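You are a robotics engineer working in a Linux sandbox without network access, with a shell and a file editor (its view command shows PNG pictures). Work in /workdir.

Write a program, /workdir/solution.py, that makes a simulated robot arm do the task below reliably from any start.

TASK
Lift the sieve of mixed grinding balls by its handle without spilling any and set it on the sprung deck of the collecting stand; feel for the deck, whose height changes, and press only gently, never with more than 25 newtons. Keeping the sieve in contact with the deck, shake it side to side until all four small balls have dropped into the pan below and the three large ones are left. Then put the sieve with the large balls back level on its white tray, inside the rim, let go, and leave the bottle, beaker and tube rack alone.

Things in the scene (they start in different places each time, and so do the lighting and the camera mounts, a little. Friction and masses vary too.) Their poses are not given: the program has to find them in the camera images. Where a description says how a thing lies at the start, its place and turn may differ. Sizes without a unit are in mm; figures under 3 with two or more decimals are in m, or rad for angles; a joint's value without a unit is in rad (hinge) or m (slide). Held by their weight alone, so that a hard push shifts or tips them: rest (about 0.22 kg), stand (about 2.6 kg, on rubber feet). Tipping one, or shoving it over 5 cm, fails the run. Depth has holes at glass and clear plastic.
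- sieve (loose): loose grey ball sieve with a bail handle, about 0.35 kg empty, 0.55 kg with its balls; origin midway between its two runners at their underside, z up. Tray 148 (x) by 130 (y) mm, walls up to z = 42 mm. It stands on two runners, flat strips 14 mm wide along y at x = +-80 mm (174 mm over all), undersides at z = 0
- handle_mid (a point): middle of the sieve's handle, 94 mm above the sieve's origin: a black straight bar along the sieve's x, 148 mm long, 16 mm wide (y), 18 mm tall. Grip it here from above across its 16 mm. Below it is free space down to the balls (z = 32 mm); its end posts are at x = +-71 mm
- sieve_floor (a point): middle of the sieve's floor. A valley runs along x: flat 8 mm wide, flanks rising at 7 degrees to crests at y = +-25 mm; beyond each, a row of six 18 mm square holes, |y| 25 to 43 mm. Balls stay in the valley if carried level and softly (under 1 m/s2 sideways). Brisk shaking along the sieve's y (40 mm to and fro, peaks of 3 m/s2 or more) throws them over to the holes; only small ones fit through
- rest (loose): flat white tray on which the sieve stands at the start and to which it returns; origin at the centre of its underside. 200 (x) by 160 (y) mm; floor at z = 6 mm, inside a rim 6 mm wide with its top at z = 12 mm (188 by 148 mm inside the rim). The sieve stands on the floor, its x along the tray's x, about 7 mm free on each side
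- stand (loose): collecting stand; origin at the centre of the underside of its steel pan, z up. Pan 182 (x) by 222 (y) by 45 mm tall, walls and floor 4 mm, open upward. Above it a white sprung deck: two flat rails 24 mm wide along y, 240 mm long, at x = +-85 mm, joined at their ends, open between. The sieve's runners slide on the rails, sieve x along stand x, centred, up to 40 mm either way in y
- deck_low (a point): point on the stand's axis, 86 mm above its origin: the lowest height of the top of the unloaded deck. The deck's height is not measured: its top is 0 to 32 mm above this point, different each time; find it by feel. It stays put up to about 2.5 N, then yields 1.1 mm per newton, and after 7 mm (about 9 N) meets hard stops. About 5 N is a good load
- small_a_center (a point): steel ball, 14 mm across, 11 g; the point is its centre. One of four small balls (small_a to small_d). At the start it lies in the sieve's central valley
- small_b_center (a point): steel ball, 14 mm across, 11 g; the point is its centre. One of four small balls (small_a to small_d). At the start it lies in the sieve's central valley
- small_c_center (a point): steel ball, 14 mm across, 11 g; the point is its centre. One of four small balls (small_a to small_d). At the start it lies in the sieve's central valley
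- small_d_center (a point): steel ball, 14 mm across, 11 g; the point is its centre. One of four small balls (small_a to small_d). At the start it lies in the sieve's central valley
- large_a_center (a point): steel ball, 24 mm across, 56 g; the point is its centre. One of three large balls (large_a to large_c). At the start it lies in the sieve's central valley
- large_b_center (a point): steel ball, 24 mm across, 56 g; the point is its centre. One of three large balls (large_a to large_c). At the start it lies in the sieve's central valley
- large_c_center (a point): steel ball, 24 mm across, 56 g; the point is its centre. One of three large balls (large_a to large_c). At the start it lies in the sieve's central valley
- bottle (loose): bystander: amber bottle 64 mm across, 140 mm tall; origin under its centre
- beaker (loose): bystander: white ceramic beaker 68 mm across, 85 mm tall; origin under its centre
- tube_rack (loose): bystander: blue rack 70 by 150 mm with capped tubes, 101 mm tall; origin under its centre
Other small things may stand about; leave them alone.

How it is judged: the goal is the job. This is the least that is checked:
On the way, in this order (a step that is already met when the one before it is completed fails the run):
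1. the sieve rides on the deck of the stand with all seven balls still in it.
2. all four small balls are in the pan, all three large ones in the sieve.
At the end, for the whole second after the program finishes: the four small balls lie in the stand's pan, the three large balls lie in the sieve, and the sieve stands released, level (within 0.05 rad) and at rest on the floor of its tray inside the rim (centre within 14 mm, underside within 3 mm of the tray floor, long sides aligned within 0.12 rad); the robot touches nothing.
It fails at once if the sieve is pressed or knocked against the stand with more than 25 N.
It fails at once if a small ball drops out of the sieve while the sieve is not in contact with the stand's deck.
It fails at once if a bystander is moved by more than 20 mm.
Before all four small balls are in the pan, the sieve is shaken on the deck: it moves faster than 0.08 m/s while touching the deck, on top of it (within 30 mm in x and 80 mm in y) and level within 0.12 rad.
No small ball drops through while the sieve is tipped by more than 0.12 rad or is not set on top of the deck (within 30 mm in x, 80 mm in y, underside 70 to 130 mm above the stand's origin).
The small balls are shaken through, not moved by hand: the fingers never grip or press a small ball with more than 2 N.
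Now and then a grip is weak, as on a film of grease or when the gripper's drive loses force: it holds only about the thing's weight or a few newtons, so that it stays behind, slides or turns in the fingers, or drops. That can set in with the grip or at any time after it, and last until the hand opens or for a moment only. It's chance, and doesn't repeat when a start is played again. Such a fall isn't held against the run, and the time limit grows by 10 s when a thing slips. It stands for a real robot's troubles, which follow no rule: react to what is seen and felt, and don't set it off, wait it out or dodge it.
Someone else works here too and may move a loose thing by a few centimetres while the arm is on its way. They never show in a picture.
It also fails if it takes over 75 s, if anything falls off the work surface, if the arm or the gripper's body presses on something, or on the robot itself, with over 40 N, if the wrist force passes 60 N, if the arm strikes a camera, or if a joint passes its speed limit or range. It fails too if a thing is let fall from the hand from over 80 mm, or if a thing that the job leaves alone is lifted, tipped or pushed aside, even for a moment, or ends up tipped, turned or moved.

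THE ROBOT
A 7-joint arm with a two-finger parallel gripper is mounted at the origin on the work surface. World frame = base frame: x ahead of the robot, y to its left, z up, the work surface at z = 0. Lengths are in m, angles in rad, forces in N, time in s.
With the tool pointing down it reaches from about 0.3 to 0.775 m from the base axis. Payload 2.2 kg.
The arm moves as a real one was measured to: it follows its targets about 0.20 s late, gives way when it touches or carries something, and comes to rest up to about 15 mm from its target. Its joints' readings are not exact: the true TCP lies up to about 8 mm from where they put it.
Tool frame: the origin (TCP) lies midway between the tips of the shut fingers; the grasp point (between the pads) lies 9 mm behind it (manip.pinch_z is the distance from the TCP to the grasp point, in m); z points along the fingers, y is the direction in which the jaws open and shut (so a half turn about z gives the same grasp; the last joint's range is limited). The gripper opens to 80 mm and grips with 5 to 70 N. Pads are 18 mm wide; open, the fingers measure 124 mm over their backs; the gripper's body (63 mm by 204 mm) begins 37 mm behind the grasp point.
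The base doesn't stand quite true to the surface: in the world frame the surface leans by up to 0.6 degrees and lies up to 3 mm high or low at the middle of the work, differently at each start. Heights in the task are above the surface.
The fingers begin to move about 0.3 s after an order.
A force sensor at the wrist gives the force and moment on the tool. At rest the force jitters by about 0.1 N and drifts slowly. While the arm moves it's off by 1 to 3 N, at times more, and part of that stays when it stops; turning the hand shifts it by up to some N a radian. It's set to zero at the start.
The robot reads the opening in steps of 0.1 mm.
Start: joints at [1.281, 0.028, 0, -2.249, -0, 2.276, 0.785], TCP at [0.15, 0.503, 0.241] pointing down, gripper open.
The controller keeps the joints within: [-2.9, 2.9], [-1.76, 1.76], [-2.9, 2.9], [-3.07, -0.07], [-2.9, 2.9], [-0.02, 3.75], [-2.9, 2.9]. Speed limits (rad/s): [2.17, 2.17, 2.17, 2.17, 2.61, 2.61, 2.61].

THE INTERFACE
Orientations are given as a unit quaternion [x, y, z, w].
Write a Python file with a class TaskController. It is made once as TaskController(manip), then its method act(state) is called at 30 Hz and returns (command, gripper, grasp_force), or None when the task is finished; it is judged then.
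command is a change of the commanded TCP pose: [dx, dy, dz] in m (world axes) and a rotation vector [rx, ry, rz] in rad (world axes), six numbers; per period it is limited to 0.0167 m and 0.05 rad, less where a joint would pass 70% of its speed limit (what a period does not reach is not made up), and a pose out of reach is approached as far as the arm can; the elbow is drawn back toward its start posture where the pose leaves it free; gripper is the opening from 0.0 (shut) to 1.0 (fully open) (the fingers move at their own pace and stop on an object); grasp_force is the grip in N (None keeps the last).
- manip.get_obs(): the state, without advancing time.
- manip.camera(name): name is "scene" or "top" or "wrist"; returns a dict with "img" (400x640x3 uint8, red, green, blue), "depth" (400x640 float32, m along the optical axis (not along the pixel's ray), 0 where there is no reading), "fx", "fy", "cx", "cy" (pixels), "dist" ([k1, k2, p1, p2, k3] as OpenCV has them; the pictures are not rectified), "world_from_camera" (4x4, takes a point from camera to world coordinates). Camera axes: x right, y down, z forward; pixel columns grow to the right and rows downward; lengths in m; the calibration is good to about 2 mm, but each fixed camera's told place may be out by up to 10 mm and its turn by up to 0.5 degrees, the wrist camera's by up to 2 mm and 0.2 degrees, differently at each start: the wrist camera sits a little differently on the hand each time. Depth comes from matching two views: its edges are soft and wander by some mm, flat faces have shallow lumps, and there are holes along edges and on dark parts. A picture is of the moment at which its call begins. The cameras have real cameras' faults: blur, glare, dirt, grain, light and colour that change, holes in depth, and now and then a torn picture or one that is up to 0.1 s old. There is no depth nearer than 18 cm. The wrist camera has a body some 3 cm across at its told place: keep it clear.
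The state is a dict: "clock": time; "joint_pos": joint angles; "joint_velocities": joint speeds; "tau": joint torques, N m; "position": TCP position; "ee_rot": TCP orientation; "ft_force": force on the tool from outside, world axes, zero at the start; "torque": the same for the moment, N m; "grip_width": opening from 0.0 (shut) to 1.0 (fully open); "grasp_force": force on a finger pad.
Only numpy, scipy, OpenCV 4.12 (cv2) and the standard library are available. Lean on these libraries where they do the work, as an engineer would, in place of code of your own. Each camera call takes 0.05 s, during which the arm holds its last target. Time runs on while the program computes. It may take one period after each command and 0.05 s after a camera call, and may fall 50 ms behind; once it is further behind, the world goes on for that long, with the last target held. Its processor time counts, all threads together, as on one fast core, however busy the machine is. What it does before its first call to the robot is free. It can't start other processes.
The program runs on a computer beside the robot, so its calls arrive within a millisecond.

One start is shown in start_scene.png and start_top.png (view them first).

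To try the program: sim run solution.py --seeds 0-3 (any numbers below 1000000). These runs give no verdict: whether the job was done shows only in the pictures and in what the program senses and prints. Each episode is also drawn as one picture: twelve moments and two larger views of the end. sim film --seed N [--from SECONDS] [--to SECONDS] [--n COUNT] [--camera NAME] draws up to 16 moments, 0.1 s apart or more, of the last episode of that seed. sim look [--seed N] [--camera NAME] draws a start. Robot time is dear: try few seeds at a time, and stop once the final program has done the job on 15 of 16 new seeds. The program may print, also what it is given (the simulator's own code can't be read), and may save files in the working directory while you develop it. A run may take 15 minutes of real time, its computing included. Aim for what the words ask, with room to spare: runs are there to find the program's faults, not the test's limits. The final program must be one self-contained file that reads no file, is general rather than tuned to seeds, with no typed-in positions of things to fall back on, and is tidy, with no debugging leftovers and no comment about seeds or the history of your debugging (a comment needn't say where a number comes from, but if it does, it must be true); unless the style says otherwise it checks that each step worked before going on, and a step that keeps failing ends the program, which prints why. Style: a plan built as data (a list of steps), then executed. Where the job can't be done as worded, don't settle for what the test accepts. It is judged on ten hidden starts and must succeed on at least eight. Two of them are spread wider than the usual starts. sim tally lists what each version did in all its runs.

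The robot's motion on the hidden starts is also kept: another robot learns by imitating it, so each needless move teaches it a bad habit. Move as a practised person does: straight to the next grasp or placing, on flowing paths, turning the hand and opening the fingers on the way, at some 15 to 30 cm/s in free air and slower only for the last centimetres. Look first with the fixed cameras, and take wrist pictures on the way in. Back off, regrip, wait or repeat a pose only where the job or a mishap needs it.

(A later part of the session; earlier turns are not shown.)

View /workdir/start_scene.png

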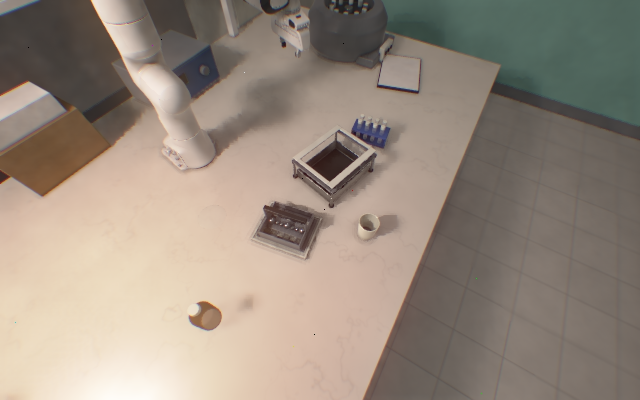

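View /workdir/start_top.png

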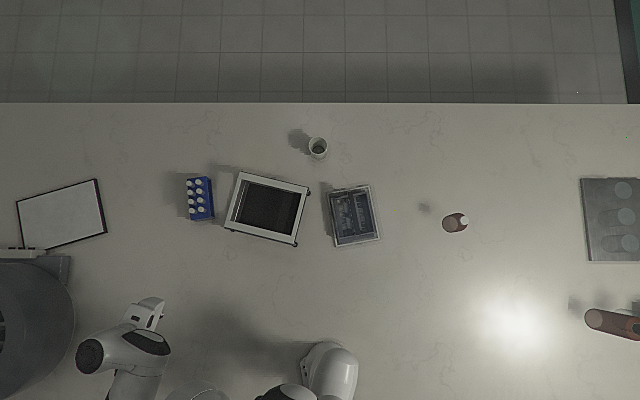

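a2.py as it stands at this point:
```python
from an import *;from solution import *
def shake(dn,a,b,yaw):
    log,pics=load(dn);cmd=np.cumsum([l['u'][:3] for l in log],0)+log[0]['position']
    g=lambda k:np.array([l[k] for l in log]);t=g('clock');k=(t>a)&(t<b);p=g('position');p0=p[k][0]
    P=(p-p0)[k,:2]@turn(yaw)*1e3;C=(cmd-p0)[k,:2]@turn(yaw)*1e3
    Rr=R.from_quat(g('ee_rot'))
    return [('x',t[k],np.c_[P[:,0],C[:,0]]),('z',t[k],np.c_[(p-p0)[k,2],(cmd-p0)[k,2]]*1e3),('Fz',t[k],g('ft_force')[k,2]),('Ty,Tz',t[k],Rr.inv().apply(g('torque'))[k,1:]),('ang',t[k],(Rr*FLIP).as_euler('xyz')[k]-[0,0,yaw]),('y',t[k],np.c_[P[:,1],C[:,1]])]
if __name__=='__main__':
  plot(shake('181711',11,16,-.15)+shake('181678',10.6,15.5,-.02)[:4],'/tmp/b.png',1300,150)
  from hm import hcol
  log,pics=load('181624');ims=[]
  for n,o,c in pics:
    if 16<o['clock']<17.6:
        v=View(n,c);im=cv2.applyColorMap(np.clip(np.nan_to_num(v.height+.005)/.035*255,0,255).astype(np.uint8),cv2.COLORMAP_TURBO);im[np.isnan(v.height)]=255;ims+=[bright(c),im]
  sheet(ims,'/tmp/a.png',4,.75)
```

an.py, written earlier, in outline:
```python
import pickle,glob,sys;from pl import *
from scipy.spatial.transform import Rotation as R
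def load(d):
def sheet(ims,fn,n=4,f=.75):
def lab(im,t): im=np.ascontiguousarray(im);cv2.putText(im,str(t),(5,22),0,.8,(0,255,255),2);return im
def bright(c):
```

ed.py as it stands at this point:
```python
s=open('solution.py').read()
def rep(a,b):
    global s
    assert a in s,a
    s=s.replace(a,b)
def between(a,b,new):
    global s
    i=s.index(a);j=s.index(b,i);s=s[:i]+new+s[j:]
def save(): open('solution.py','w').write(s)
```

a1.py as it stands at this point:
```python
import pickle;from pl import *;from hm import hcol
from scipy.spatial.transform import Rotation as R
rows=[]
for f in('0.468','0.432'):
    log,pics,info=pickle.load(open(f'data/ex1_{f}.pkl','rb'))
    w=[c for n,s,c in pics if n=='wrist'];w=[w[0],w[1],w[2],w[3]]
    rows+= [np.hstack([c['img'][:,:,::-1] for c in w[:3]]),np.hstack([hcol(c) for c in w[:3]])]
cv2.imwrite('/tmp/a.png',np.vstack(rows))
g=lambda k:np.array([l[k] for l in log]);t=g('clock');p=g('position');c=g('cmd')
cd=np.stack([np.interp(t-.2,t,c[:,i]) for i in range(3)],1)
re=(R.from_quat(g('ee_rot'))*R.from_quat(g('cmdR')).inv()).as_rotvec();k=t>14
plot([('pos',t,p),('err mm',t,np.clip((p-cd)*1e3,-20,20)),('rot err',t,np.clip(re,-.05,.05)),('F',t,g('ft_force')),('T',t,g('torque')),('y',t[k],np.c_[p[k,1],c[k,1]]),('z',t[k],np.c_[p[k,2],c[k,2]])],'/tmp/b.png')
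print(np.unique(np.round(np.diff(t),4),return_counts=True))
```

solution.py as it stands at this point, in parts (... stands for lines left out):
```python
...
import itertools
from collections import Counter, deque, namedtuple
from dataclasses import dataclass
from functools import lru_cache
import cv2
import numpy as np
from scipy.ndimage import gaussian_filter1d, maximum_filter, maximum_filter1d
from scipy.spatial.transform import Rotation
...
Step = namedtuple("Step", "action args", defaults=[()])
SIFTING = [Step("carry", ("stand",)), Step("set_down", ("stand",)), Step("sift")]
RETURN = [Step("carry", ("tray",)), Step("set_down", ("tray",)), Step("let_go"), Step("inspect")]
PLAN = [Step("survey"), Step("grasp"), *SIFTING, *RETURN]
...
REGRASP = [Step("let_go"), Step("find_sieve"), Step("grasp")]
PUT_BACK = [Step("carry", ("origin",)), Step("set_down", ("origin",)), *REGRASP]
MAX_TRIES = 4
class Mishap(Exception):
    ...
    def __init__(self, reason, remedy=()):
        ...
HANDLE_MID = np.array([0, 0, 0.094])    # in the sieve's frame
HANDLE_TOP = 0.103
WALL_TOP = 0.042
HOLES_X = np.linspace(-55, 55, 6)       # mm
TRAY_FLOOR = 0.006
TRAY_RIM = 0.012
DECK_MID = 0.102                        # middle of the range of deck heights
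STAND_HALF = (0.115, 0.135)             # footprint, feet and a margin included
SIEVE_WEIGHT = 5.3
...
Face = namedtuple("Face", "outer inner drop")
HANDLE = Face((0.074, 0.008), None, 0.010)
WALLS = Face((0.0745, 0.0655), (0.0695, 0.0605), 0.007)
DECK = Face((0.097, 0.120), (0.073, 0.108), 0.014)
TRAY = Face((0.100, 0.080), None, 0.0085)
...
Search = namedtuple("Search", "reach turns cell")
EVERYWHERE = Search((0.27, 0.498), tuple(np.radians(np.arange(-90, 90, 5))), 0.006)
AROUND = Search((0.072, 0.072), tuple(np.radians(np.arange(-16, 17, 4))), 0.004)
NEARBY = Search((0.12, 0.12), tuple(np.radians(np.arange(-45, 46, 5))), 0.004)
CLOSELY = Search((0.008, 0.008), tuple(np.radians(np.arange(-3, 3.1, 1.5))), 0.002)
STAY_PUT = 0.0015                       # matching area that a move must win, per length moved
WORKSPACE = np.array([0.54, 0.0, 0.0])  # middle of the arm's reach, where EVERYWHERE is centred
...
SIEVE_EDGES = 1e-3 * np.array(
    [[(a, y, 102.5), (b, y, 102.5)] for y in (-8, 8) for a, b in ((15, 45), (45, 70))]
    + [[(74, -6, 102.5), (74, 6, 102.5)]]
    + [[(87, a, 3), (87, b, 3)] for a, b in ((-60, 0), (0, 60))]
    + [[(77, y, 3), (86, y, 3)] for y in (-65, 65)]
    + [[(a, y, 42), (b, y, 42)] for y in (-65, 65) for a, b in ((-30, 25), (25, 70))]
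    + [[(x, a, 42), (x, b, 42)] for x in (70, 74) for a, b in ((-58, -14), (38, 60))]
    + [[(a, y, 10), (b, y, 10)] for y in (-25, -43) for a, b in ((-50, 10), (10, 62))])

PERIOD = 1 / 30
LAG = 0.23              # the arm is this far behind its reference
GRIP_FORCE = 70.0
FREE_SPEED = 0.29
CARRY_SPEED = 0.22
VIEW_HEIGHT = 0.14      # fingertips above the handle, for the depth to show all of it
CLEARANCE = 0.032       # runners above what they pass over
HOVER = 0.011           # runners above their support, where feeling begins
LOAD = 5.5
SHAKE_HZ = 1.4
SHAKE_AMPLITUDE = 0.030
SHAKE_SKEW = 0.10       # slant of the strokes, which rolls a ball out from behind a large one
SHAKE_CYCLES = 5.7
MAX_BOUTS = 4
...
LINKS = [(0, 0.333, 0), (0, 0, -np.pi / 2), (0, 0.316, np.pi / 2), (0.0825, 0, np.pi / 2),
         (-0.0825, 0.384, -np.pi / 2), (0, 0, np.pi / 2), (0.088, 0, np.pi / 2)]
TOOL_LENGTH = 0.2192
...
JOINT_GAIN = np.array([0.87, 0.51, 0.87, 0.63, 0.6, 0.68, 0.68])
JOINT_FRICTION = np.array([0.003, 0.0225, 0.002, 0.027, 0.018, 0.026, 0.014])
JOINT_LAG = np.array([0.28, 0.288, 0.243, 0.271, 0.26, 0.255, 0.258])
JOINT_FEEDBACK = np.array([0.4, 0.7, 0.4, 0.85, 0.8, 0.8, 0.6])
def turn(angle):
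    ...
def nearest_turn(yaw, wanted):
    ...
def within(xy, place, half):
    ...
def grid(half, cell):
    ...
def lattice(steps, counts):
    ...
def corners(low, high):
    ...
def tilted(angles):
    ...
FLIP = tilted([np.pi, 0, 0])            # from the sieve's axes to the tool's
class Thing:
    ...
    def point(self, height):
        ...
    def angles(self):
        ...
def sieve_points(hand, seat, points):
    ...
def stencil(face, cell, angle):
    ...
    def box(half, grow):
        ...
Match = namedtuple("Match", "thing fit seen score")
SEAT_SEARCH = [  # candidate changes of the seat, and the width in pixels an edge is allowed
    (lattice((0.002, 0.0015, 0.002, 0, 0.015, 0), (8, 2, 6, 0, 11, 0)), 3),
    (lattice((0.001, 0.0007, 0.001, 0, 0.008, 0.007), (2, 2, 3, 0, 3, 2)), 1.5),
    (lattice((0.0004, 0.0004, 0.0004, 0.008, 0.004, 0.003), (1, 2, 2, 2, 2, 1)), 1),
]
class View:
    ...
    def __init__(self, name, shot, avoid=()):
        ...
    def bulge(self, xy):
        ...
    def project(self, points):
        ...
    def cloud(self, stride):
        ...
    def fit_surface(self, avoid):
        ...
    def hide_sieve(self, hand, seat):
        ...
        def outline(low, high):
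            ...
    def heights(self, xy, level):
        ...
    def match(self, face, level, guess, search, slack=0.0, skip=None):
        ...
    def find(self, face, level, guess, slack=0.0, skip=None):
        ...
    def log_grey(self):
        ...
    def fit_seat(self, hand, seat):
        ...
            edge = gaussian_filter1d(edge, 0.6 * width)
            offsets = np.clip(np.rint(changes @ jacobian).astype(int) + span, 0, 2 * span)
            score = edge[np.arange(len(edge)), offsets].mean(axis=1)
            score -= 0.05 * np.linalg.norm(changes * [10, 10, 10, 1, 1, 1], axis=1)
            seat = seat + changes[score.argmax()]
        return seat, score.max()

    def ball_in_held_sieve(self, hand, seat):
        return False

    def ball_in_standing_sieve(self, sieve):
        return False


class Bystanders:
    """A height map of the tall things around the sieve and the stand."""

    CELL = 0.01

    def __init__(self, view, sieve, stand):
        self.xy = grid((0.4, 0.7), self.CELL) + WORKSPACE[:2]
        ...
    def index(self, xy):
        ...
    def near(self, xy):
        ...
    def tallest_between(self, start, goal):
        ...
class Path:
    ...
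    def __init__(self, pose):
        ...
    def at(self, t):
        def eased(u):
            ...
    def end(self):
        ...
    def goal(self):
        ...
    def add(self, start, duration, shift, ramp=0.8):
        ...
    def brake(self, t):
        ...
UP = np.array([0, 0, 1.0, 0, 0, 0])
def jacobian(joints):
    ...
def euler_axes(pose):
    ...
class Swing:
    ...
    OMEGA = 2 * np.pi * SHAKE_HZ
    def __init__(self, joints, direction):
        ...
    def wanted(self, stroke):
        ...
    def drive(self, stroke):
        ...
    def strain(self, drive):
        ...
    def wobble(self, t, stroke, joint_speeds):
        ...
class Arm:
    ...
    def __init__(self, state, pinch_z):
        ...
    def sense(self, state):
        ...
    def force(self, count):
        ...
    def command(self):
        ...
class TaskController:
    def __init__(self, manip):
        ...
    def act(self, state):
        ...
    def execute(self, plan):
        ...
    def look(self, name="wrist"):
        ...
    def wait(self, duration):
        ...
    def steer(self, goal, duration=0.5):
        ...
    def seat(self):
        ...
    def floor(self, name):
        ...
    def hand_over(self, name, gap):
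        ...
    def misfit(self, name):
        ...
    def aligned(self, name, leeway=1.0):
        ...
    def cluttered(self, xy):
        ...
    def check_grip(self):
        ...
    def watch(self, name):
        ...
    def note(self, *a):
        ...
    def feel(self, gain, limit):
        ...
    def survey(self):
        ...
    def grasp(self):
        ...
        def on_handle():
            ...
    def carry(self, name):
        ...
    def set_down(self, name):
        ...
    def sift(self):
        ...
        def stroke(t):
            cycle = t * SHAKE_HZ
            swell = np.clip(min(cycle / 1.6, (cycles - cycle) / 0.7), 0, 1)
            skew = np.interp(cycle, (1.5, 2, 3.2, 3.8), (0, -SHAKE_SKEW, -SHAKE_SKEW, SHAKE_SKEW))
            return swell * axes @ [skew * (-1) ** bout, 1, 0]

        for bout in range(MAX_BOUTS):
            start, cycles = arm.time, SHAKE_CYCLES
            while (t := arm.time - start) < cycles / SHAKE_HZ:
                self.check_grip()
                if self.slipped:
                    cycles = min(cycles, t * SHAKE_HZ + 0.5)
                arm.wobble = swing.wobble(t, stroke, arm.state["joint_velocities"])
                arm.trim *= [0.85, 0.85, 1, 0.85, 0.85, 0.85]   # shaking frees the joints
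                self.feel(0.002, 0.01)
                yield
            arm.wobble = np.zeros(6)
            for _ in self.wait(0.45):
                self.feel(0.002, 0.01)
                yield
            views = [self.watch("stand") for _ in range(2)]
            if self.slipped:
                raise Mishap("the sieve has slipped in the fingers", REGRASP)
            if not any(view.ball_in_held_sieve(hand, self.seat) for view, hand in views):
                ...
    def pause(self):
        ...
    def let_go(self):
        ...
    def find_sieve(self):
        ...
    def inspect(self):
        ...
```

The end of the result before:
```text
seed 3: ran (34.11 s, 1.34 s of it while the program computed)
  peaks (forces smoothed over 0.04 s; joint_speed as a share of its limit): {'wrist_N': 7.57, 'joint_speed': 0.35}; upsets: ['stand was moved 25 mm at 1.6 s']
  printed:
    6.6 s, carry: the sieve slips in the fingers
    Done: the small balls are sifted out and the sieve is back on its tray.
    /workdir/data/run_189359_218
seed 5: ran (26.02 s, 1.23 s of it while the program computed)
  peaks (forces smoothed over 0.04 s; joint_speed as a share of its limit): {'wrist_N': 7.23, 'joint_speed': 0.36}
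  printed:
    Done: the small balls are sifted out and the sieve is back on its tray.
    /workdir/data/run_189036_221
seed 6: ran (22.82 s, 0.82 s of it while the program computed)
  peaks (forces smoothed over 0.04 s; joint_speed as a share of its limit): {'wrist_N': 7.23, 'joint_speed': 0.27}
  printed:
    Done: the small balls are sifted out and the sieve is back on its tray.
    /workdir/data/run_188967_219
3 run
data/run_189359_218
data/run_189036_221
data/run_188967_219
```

```bash
cd /workdir; cat > sh.py <<'E'
from a2 import *
import re
def win(dn):
    d=glob.glob(f'data/run_{dn}*')[0];N=open(d+'/notes').read().splitlines()
    best=None
    for i,l in enumerate(N):
        if ' down ' in l and '<' in N[i-1] and float(re.search(r'top (\S+)',N[i-1])[1])>60: best=float(l.split()[0]),float(re.search(r'<\[\S+ \S+ (\S+)\]',N[i-1])[1])/1e3
    return best
if __name__=='__main__':
  P=[]
  for dn in sys.argv[1:]:
    t,y=win(dn);S=shake(dn,t-.5,t+4.7,y);P+=[(dn+' x,z,y/5',S[0][1],np.c_[S[0][2][:,0],S[1][2][:,0],S[5][2][:,0]/5]),S[2]]
  plot(P,'/tmp/b.png',1200,150)
E
python3 sh.py 189359 189036 188967; cut -c1-150 data/run_189359*/notes | awk '$1>5 && $1<17'; python3 - <<'E'
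from an import *
log,pics=load('189359');sheet([lab(bright(c),round(o['clock'],1)) for n,o,c in pics if 5<o['clock']<11.5],'/tmp/a.png',6,.5);plots(log,'/tmp/c.png',4,17)
E
```

View /tmp/b.png

View /tmp/a.png

```text
5.64 seat [-2.7 0.0 2.4 0.0 0.5 0.0] [-3.3 -0.8 2.0 -8.0 -7.5 -11.0] [-3.3 -1.1 1.4 -8.0 -7.5 -7.0]
5.89 watch [-3.3 -0.8 2.0 -8.0 -7.5 -10.0] 0.65 None [184 -406 -110 236]
6.14 watch [-3.3 -0.8 1.4 -8.0 -7.5 -10.0] 0.64 None [182 -407 -108 230]
6.39 watch [-2.9 -0.7 1.4 -8.0 0.5 -3.0] 0.63 None [183 -407 -74 231]
6.64 watch [-3.7 -1.2 1.0 0.0 -15.5 -4.0] 0.70 None [182 -405 -9.6 239]
6.89 watch [-2.9 -1.2 -1.2 8.0 -10.5 3.0] 0.70 <[576 -246 65] top 8.1 fit 0.95 seen 0.13> [-10.3 3.5 131 2.6]
7.12 watch [-3.9 -0.9 -2.2 8.0 -27 0.0] 0.71 <[576 -245 53] top 8.2 fit 0.97 seen 0.13> [-10.7 12.3 127 12.6]
7.38 watch [-3.1 -0.9 -2.0 8.0 -11.5 3.0] 0.70 <[576 -242 22] top 7.1 fit 0.86 seen 0.14> [-14.1 14.4 78 47]
7.62 watch [-3.1 -0.9 -1.2 8.0 -15.5 0.0] 0.65 <[571 -245 70] top 7.1 fit 0.97 seen 0.09> [-12.8 4.3 15.2 35]
7.88 watch [-3.1 -0.9 -1.8 0.0 -15.5 0.0] 0.64 <[572 -245 74] top 6.4 fit 0.91 seen 0.03> [-3.4 -3.1 8.5 24]
8.11 watch [-3.1 -1.3 -1.4 8.0 -15.5 3.0] 0.65 <[570 -245 74] top 6.5 fit 0.93 seen 0.04> [0.3 -1.1 11.0 9.8]
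9.41 down [-0.6 1.2 -0.9 -0.8] [-59 155 -50] -5.73
11.26 find wrist <[575 -243 17.3] top 109.6 fit 0.99 seen 0.84>
11.74 grasp <[575 -244 22] top 109.3 fit 1.00 seen 0.83> [580 -269 246 1.9 2.6 17.3]
11.94 grasp <[576 -243 15.8] top 109.3 fit 1.00 seen 0.84> [582 -262 248 4.0 -0.2 29]
12.16 grasp <[576 -243 14.4] top 109.3 fit 0.98 seen 0.81> [578 -248 245 -4.0 -12.1 29]
12.39 grasp <[575 -242 19.5] top 109.4 fit 0.99 seen 0.85> [572 -242 220 -10.9 -20 28]
12.61 grasp <[577 -241 19.5] top 47.2 fit 0.63 seen 0.85> [572 -242 167 -13.5 -18.6 26]
12.82 grasp <[577 -241 18.5] top 47.3 fit 0.53 seen 0.50> [573 -243 120 -13.5 -12.5 26]
14.09 seat [0.6 0.0 -1.4 0.0 -0.5 0.0] [-0.4 -1.9 -1.4 8.0 -7.5 7.0] [-1.4 -0.8 -2.4 0.0 -19.5 -4.0]
14.34 watch [-0.4 -1.2 -1.6 0.0 -7.5 3.0] 0.64 None [189 -401 -109 195]
14.59 watch [-0.4 -0.8 -2.4 0.0 -7.5 0.0] 0.66 None [189 -401 -110 191]
14.84 watch [-0.8 -1.2 -2.8 8.0 -11.5 3.0] 0.66 None [192 -403 -83 190]
15.09 watch [-0.4 -0.5 -3.0 0.0 -3.5 -3.0] 0.71 None [193 -402 -14.1 187]
15.34 watch [-0.4 -0.8 -2.4 8.0 -7.5 -3.0] 0.72 None [188 -398 19.0 181]
15.59 watch [-0.4 -0.8 -2.4 8.0 -7.5 -3.0] 0.72 None [185 -380 25 169]
15.84 watch [-0.4 -1.2 -2.0 8.0 -7.5 3.0] 0.70 None [164 -336 24 155]
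16.09 watch [0.0 -0.8 -2.4 8.0 0.5 0.0] 0.68 None [139 -283 26 139]
16.34 watch [-0.4 -0.8 -2.0 8.0 -3.5 -3.0] 0.71 None [113 -235 26 115]
16.59 watch [-0.4 -0.8 -2.6 8.0 -7.5 -3.0] 0.72 None [90 -185 26 88]
16.84 watch [-0.4 -0.8 -2.0 8.0 -7.5 -3.0] 0.74 None [65 -136 27 66]
```

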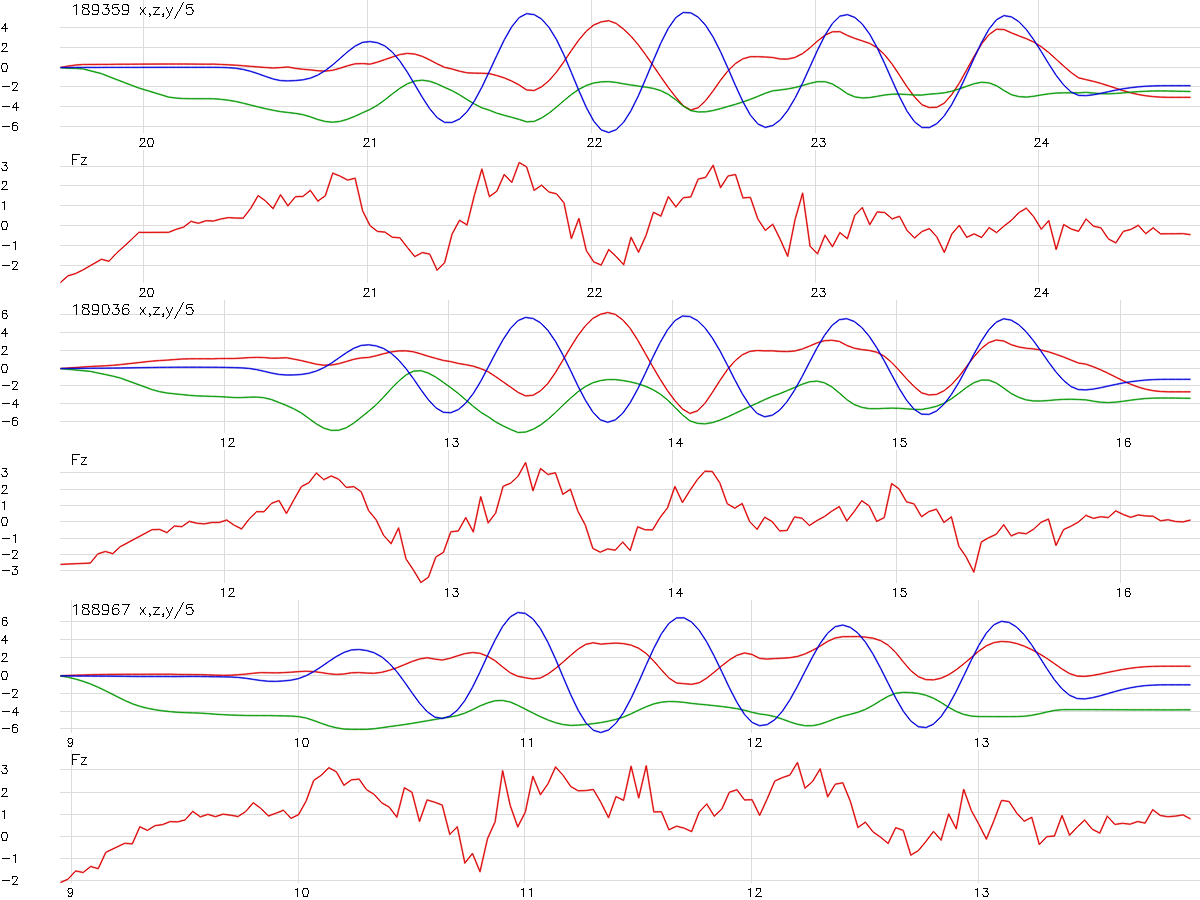

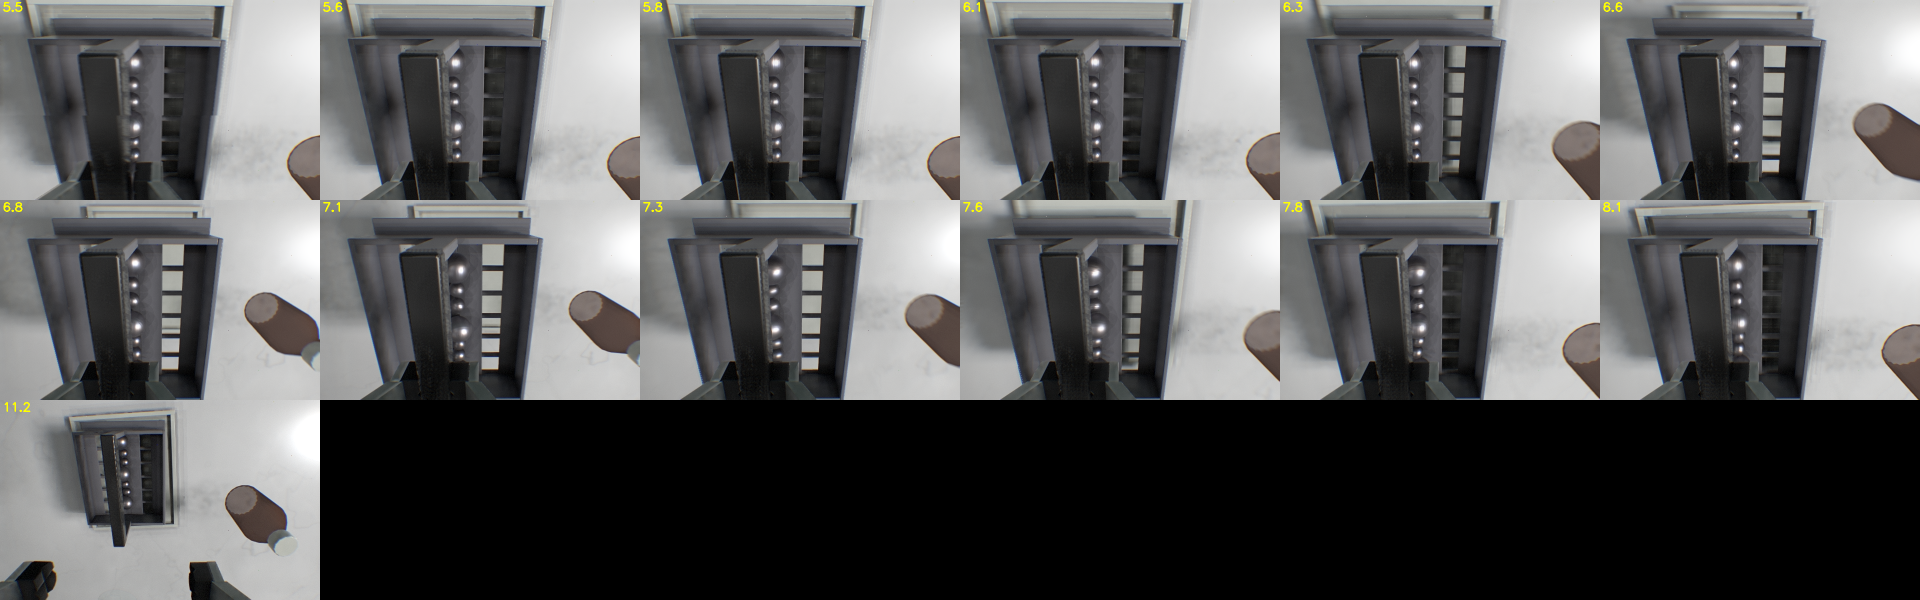

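View /tmp/c.png

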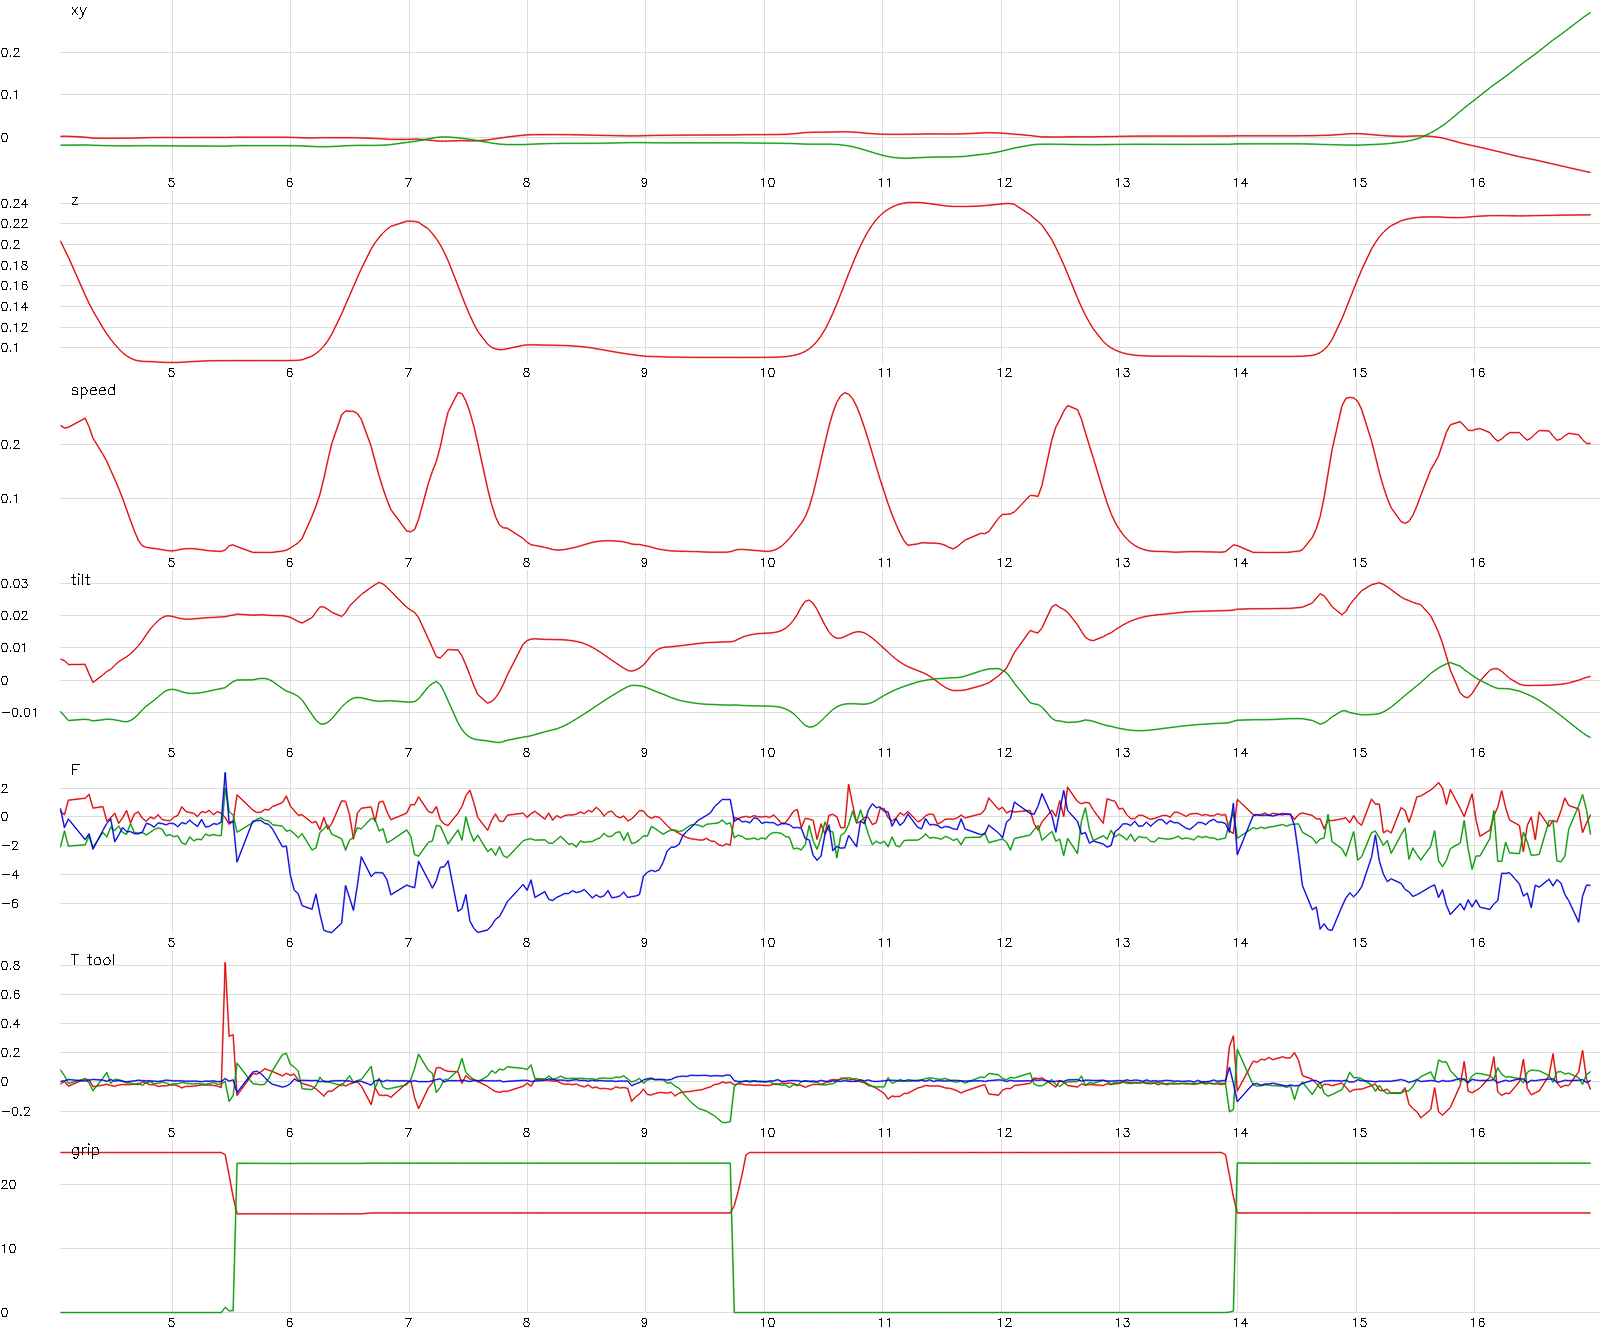

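```bash
cd /workdir; cat > t2.py <<'E'
from an import *;from solution import *
for dn in sys.argv[1:]:
    log,pics=load(dn);t=np.array([l['clock'] for l in log]);p=np.array([l['position'] for l in log]);vz=np.gradient(p[:,2],t);o_=[]
    for n,o,c in pics[1:]:
        v=View(n,c);s=np.interp(o['clock'],t,vz)
        if abs(s)>.06 or o['clock']<4: o_.append(f"{s:.2f}:{1e3*v.plane@[*o['position'][:2],1]:.1f}")
    print(dn,*o_)
E
python3 t2.py 189359 189036 188967 187260 187236 187205 181624
cat > t3.py <<'E'
from an import *;from solution import *
def rect(v,hand,seat):
    xy=grid((.07,.064),.0005)[::-1,::-1];z=np.where(abs(xy[...,1])<.025,.018,.021)
    px=v.project(sieve_points(hand,seat,np.dstack([xy,z])))
    return cv2.remap(cv2.GaussianBlur(v.log_grey(),(0,0),1),px,None,cv2.INTER_LINEAR)
ims=[]
for dn,ts in(('174771',(14.2,17.3,24.5)),('174594',(12,15.1)),('187260',(11.8,16)),('187236',(11.4,15.7)),('187205',(11.2,15.45)),('188967',(9.3,13.9))):
    log,pics=load(dn)
    for t in ts:
        n,o,c=min(pics,key=lambda p:abs(p[1]['clock']-t)+(p[0]!='wrist'));v=View(n,c);hand=Arm(o,.0088).pose;seat,_=v.fit_seat(hand,np.zeros(6));r=rect(v,hand,seat)
        from scipy.ndimage import median_filter
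        res=r-median_filter(r[::2,::2],(45,1),mode='reflect').repeat(2,0).repeat(2,1)[:r.shape[0],:r.shape[1]]
        ims.append(np.vstack([np.clip((r-np.median(r))*110+110,0,255),np.clip(res*250+128,0,255)]).astype(np.uint8))
sheet(ims,'/tmp/a.png',7,1)
E
python3 t3.py
```

View /tmp/a.png

```text
189359 0.00:-1.4 -0.02:-1.1 -0.04:-0.9 -0.13:-0.9 -0.23:-0.7 -0.21:-0.7 0.20:-0.3 0.25:-0.6 0.07:-0.6 -0.26:-0.7 -0.20:-0.4 -0.12:-0.7 -0.27:-0.6 -0.18:-0.4 0.19:-0.1 0.27:-0.3 0.08:-0.4 0.08:-1.1 -0.17:-0.6 -0.19:-0.5 -0.09:-0.5
189036 0.00:-0.4 -0.02:-0.6 -0.04:-0.7 -0.13:-0.9 -0.23:-1.0 -0.26:-1.2 0.21:-1.0 0.22:-0.9 0.06:4.0 -0.13:-1.0 -0.18:-1.1 -0.09:-1.2
188967 0.01:5.7 -0.01:5.5 -0.03:5.4 -0.17:5.3 -0.18:5.5 -0.25:5.6 0.21:6.0 0.18:5.6 0.08:4.9 -0.11:5.5 -0.17:5.7 -0.09:6.0
187260 -0.00:-0.4 -0.01:-0.6 -0.05:-0.7 -0.19:-1.0 -0.20:-1.0 -0.17:-1.4 0.22:-0.9 0.21:-0.9 0.08:4.0 -0.06:3.8 -0.07:-0.8 -0.19:-1.0 -0.15:-1.0
187236 0.00:-1.4 -0.01:-1.1 -0.05:-0.9 -0.18:-0.8 -0.20:-0.7 -0.17:-0.7 0.22:-0.2 0.23:-0.6 0.07:-0.6 -0.06:-1.1 0.10:-1.0 -0.17:-0.5 -0.19:-0.4 -0.08:-0.4
187205 0.00:2.9 -0.02:2.9 -0.03:2.8 -0.19:2.6 -0.20:2.7 -0.22:2.6 0.22:3.0 0.22:2.8 -0.06:3.1 0.10:3.2 -0.13:2.9 -0.17:2.8 -0.14:2.9
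181624 0.01:3.2 -0.01:3.2 -0.08:3.1 -0.16:2.9 -0.22:2.9 -0.19:2.8 0.17:3.1 0.22:3.1 0.08:3.2 0.07:1.0 -0.13:3.0 -0.18:3.0 -0.10:2.9
```

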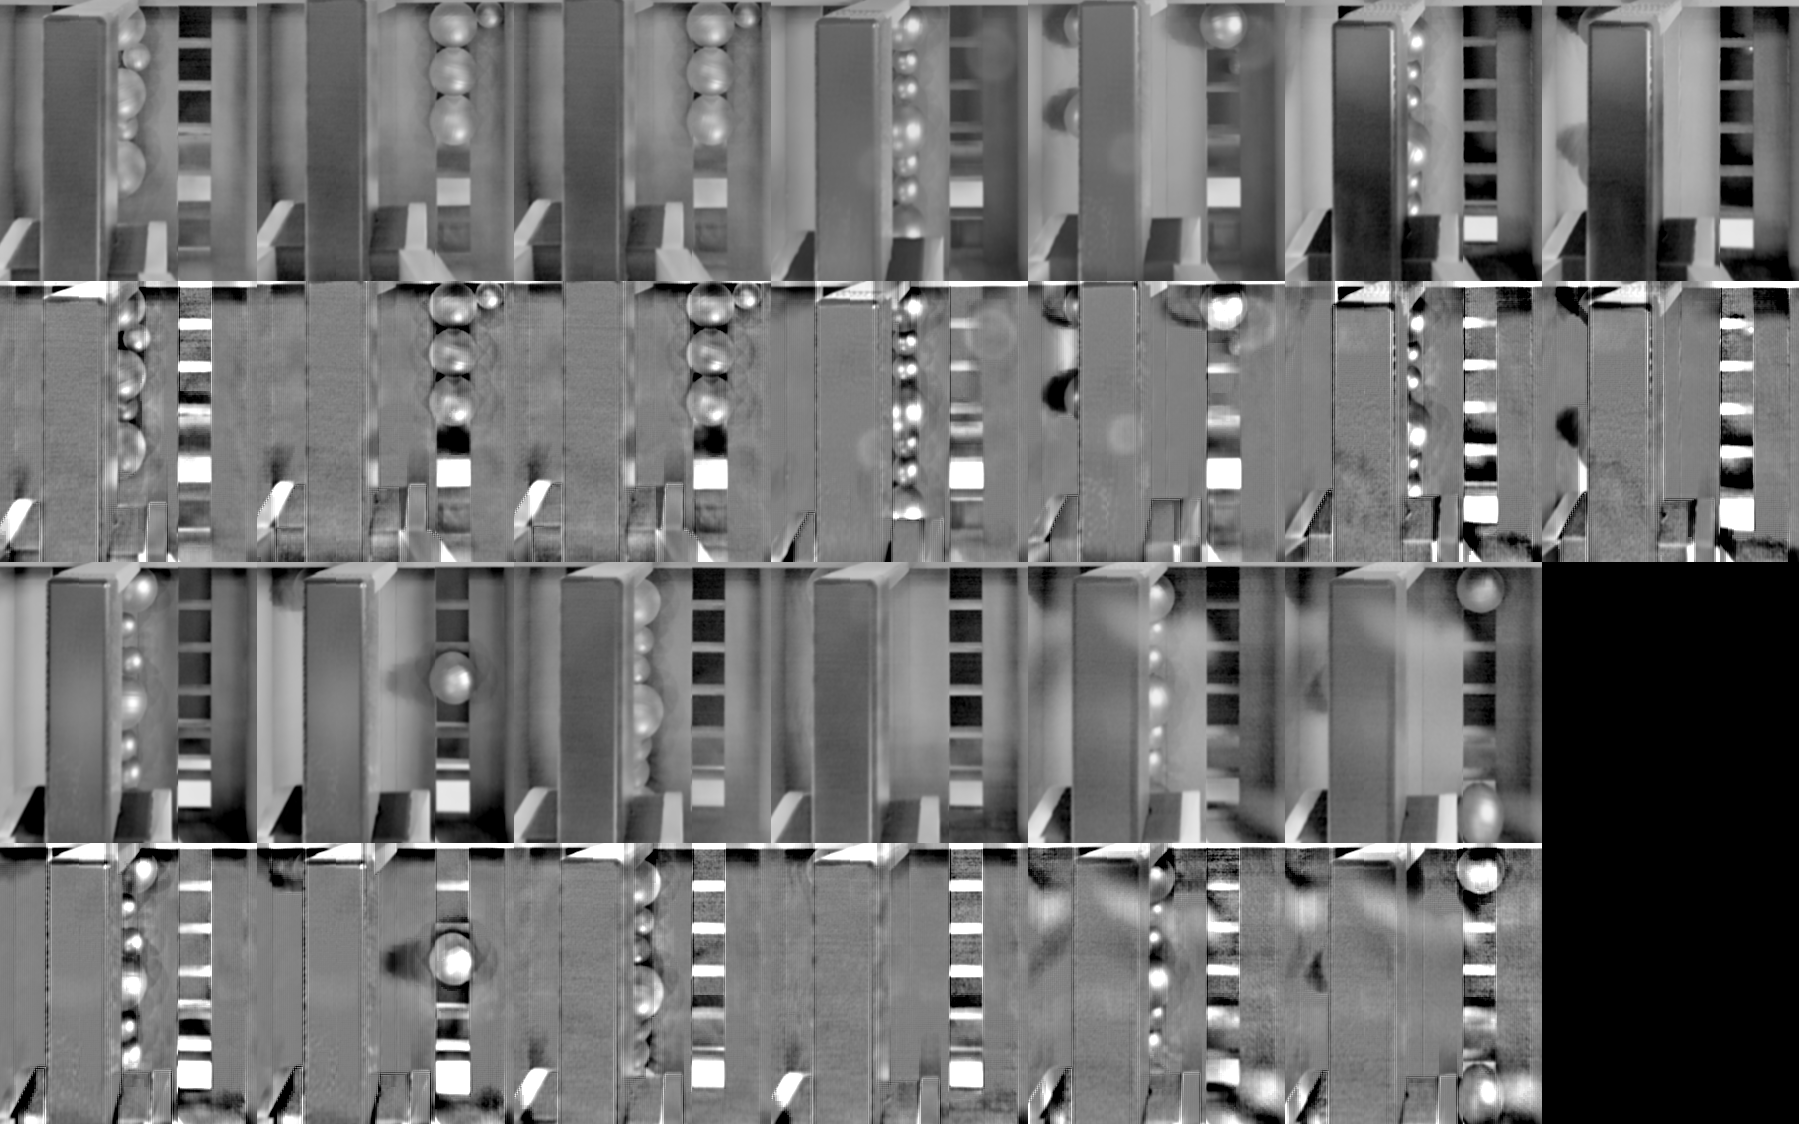

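```bash
cd /workdir; python3 - <<'E'
from ed import *
between('    def ball_in_held_sieve','class Bystanders','''    def glint_in_held_sieve(self, hand, seat):
        """The strongest small bright spot where a small ball could have come to rest."""
        xy = grid((0.075, 0.067), 0.001)
        pixels = self.project(sieve_points(hand, seat, np.dstack([xy, 0.021 + 0 * xy[..., 0]])))
        floor = cv2.remap(cv2.GaussianBlur(self.log_grey(), (0, 0), 1.8), pixels, None,
                          cv2.INTER_LINEAR, borderMode=cv2.BORDER_REPLICATE)
        ring = np.abs(np.linalg.norm(grid((6, 6), 1), axis=-1) - 5.5) < 0.6
        glint = floor - cv2.dilate(floor, ring.astype(np.uint8))
        self.dbg = [(glint[m].max(), xy[m][glint[m].argmax()]) for m in (
            ((xy >= low) & (xy <= high)).all(axis=-1) for low, high in RESTING_PLACES)]
        return max(glint[((xy >= low) & (xy <= high)).all(axis=-1)].max()
                   for low, high in RESTING_PLACES)

    def ball_in_standing_sieve(self, sieve):
        return False


''')
rep('''
PERIOD = 1 / 30''','''
# Where a small ball can rest in view of that camera: the valley and the strips outside the holes.
RESTING_PLACES = 1e-3 * np.array([[(-34, -6), (66, 2)], [(-66, -58), (66, -47)],
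                                  [(-26, 50), (66, 58)]])

PERIOD = 1 / 30''')
rep('view.ball_in_held_sieve(hand, self.seat)','view.glint_in_held_sieve(hand, self.seat) > 0.1')
rep('if not any(view.glint','if not all(view.glint')
save()
E
cat > t4.py <<'E'
from an import *;from solution import *
for dn in sys.argv[1:]:
    log,pics=load(dn);t=np.array([l['clock'] for l in log]);p=np.array([l['position'] for l in log]);u=np.array([np.linalg.norm(l['u'][:3]) for l in log]);f=np.array([l['grasp_force'] for l in log])
    rows=[];seat=np.zeros(6)
    for n,o,c in pics:
        if n!='wrist' or o['grasp_force']<20: continue
        v=View(n,c);hand=Arm(o,.0088).pose;seat,_=v.fit_seat(hand,np.zeros(6));v.glint_in_held_sieve(hand,seat)
        rows.append([o['clock']]+[x[0] for x in v.dbg])
    rows=np.array(rows);gap=np.argmax(np.diff(rows[:,0]))+1 if dn not in('174771','174594') else 9
    if dn=='189359': gap=np.argmax(rows[:,0]>22)
    f=lambda r:' '.join(f'{x:.2f}' for x in r)
    print(dn,'before min/med/max valley',f(np.percentile(rows[:gap,1],[0,50,100])),'strips max',f(rows[:gap,2:].max(0)),'| after first',f(rows[gap,1:]),',',f(rows[gap+1,1:]),'min',f(rows[gap:,1:].min(0)),'max',f(rows[gap:,1:].max(0)))
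E
python3 t4.py 174771 174594 189359 189036 188967 187260 187236 187205 181624
python3 - <<'E'
from an import *;from solution import *
ims=[]
for dn,i in(('174771',-1),('189359',-1),('188967',-1),('187205',-1),('187260',-1),('189359',24),('189359',25)):
    log,pics=load(dn);n,o,c=pics[i] if i<0 else min(pics,key=lambda p:abs(p[1]['clock']-11.2-(i-24)*.9));v=View(n,c);hand=Arm(o,.0088).pose
    m=v.find(HANDLE,.109,hand[[0,1,5]]);pl=m.thing.place;xy=grid((.08,.07),.0005)[::-1,::-1]@turn(pl[2]).T+pl[:2];h=v.heights(xy,.028)-.006
    im=cv2.applyColorMap(np.clip(np.nan_to_num(h)/.04*255,0,255).astype(np.uint8),cv2.COLORMAP_TURBO);im[np.isnan(h)]=255;ims.append(im)
sheet(ims,'/tmp/a.png',7,1)
E
```

View /tmp/a.png

```text
174771 before min/med/max valley 0.27 0.46 0.57 strips max 0.03 -0.08 | after first -0.01 0.58 -0.09 , -0.01 0.58 -0.08 min -0.03 0.52 -0.10 max 0.00 0.64 0.00
174594 before min/med/max valley 0.51 0.55 0.60 strips max 0.03 -0.04 | after first 0.01 0.03 -0.03 , 0.01 0.03 -0.04 min -0.03 0.00 -0.09 max 0.01 0.05 -0.03
189359 before min/med/max valley 0.75 0.84 1.02 strips max 0.04 -0.02 | after first 0.02 0.04 -0.06 , 0.02 0.04 -0.06 min 0.00 0.01 -0.07 max 0.02 0.07 -0.00
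189036 before min/med/max valley 0.91 1.03 1.13 strips max 0.02 -0.01 | after first 0.03 0.02 -0.06 , 0.02 0.01 -0.07 min 0.02 -0.01 -0.17 max 0.09 0.07 -0.01
188967 before min/med/max valley 0.52 0.59 0.71 strips max 0.03 0.00 | after first 0.01 0.02 -0.00 , 0.01 0.03 -0.01 min 0.00 -0.02 -0.08 max 0.02 0.07 0.02
187260 before min/med/max valley 0.92 1.03 1.13 strips max 0.02 -0.03 | after first 0.04 0.01 -0.05 , 0.04 0.01 -0.05 min 0.00 -0.07 -0.09 max 0.11 0.02 0.01
187236 before min/med/max valley 0.58 0.83 0.98 strips max 0.03 -0.02 | after first 0.02 0.01 -0.08 , 0.02 0.01 -0.08 min 0.02 -0.01 -0.08 max 0.05 0.04 -0.03
187205 before min/med/max valley 0.20 0.43 0.57 strips max 0.02 -0.06 | after first -0.02 0.01 -0.06 , -0.02 0.01 -0.07 min -0.05 -0.03 -0.11 max -0.02 0.03 -0.05
181624 before min/med/max valley 0.48 0.57 0.66 strips max 0.04 -0.02 | after first 0.04 0.02 -0.03 , 0.03 0.02 -0.04 min 0.00 0.01 -0.10 max 0.05 0.05 -0.03
```

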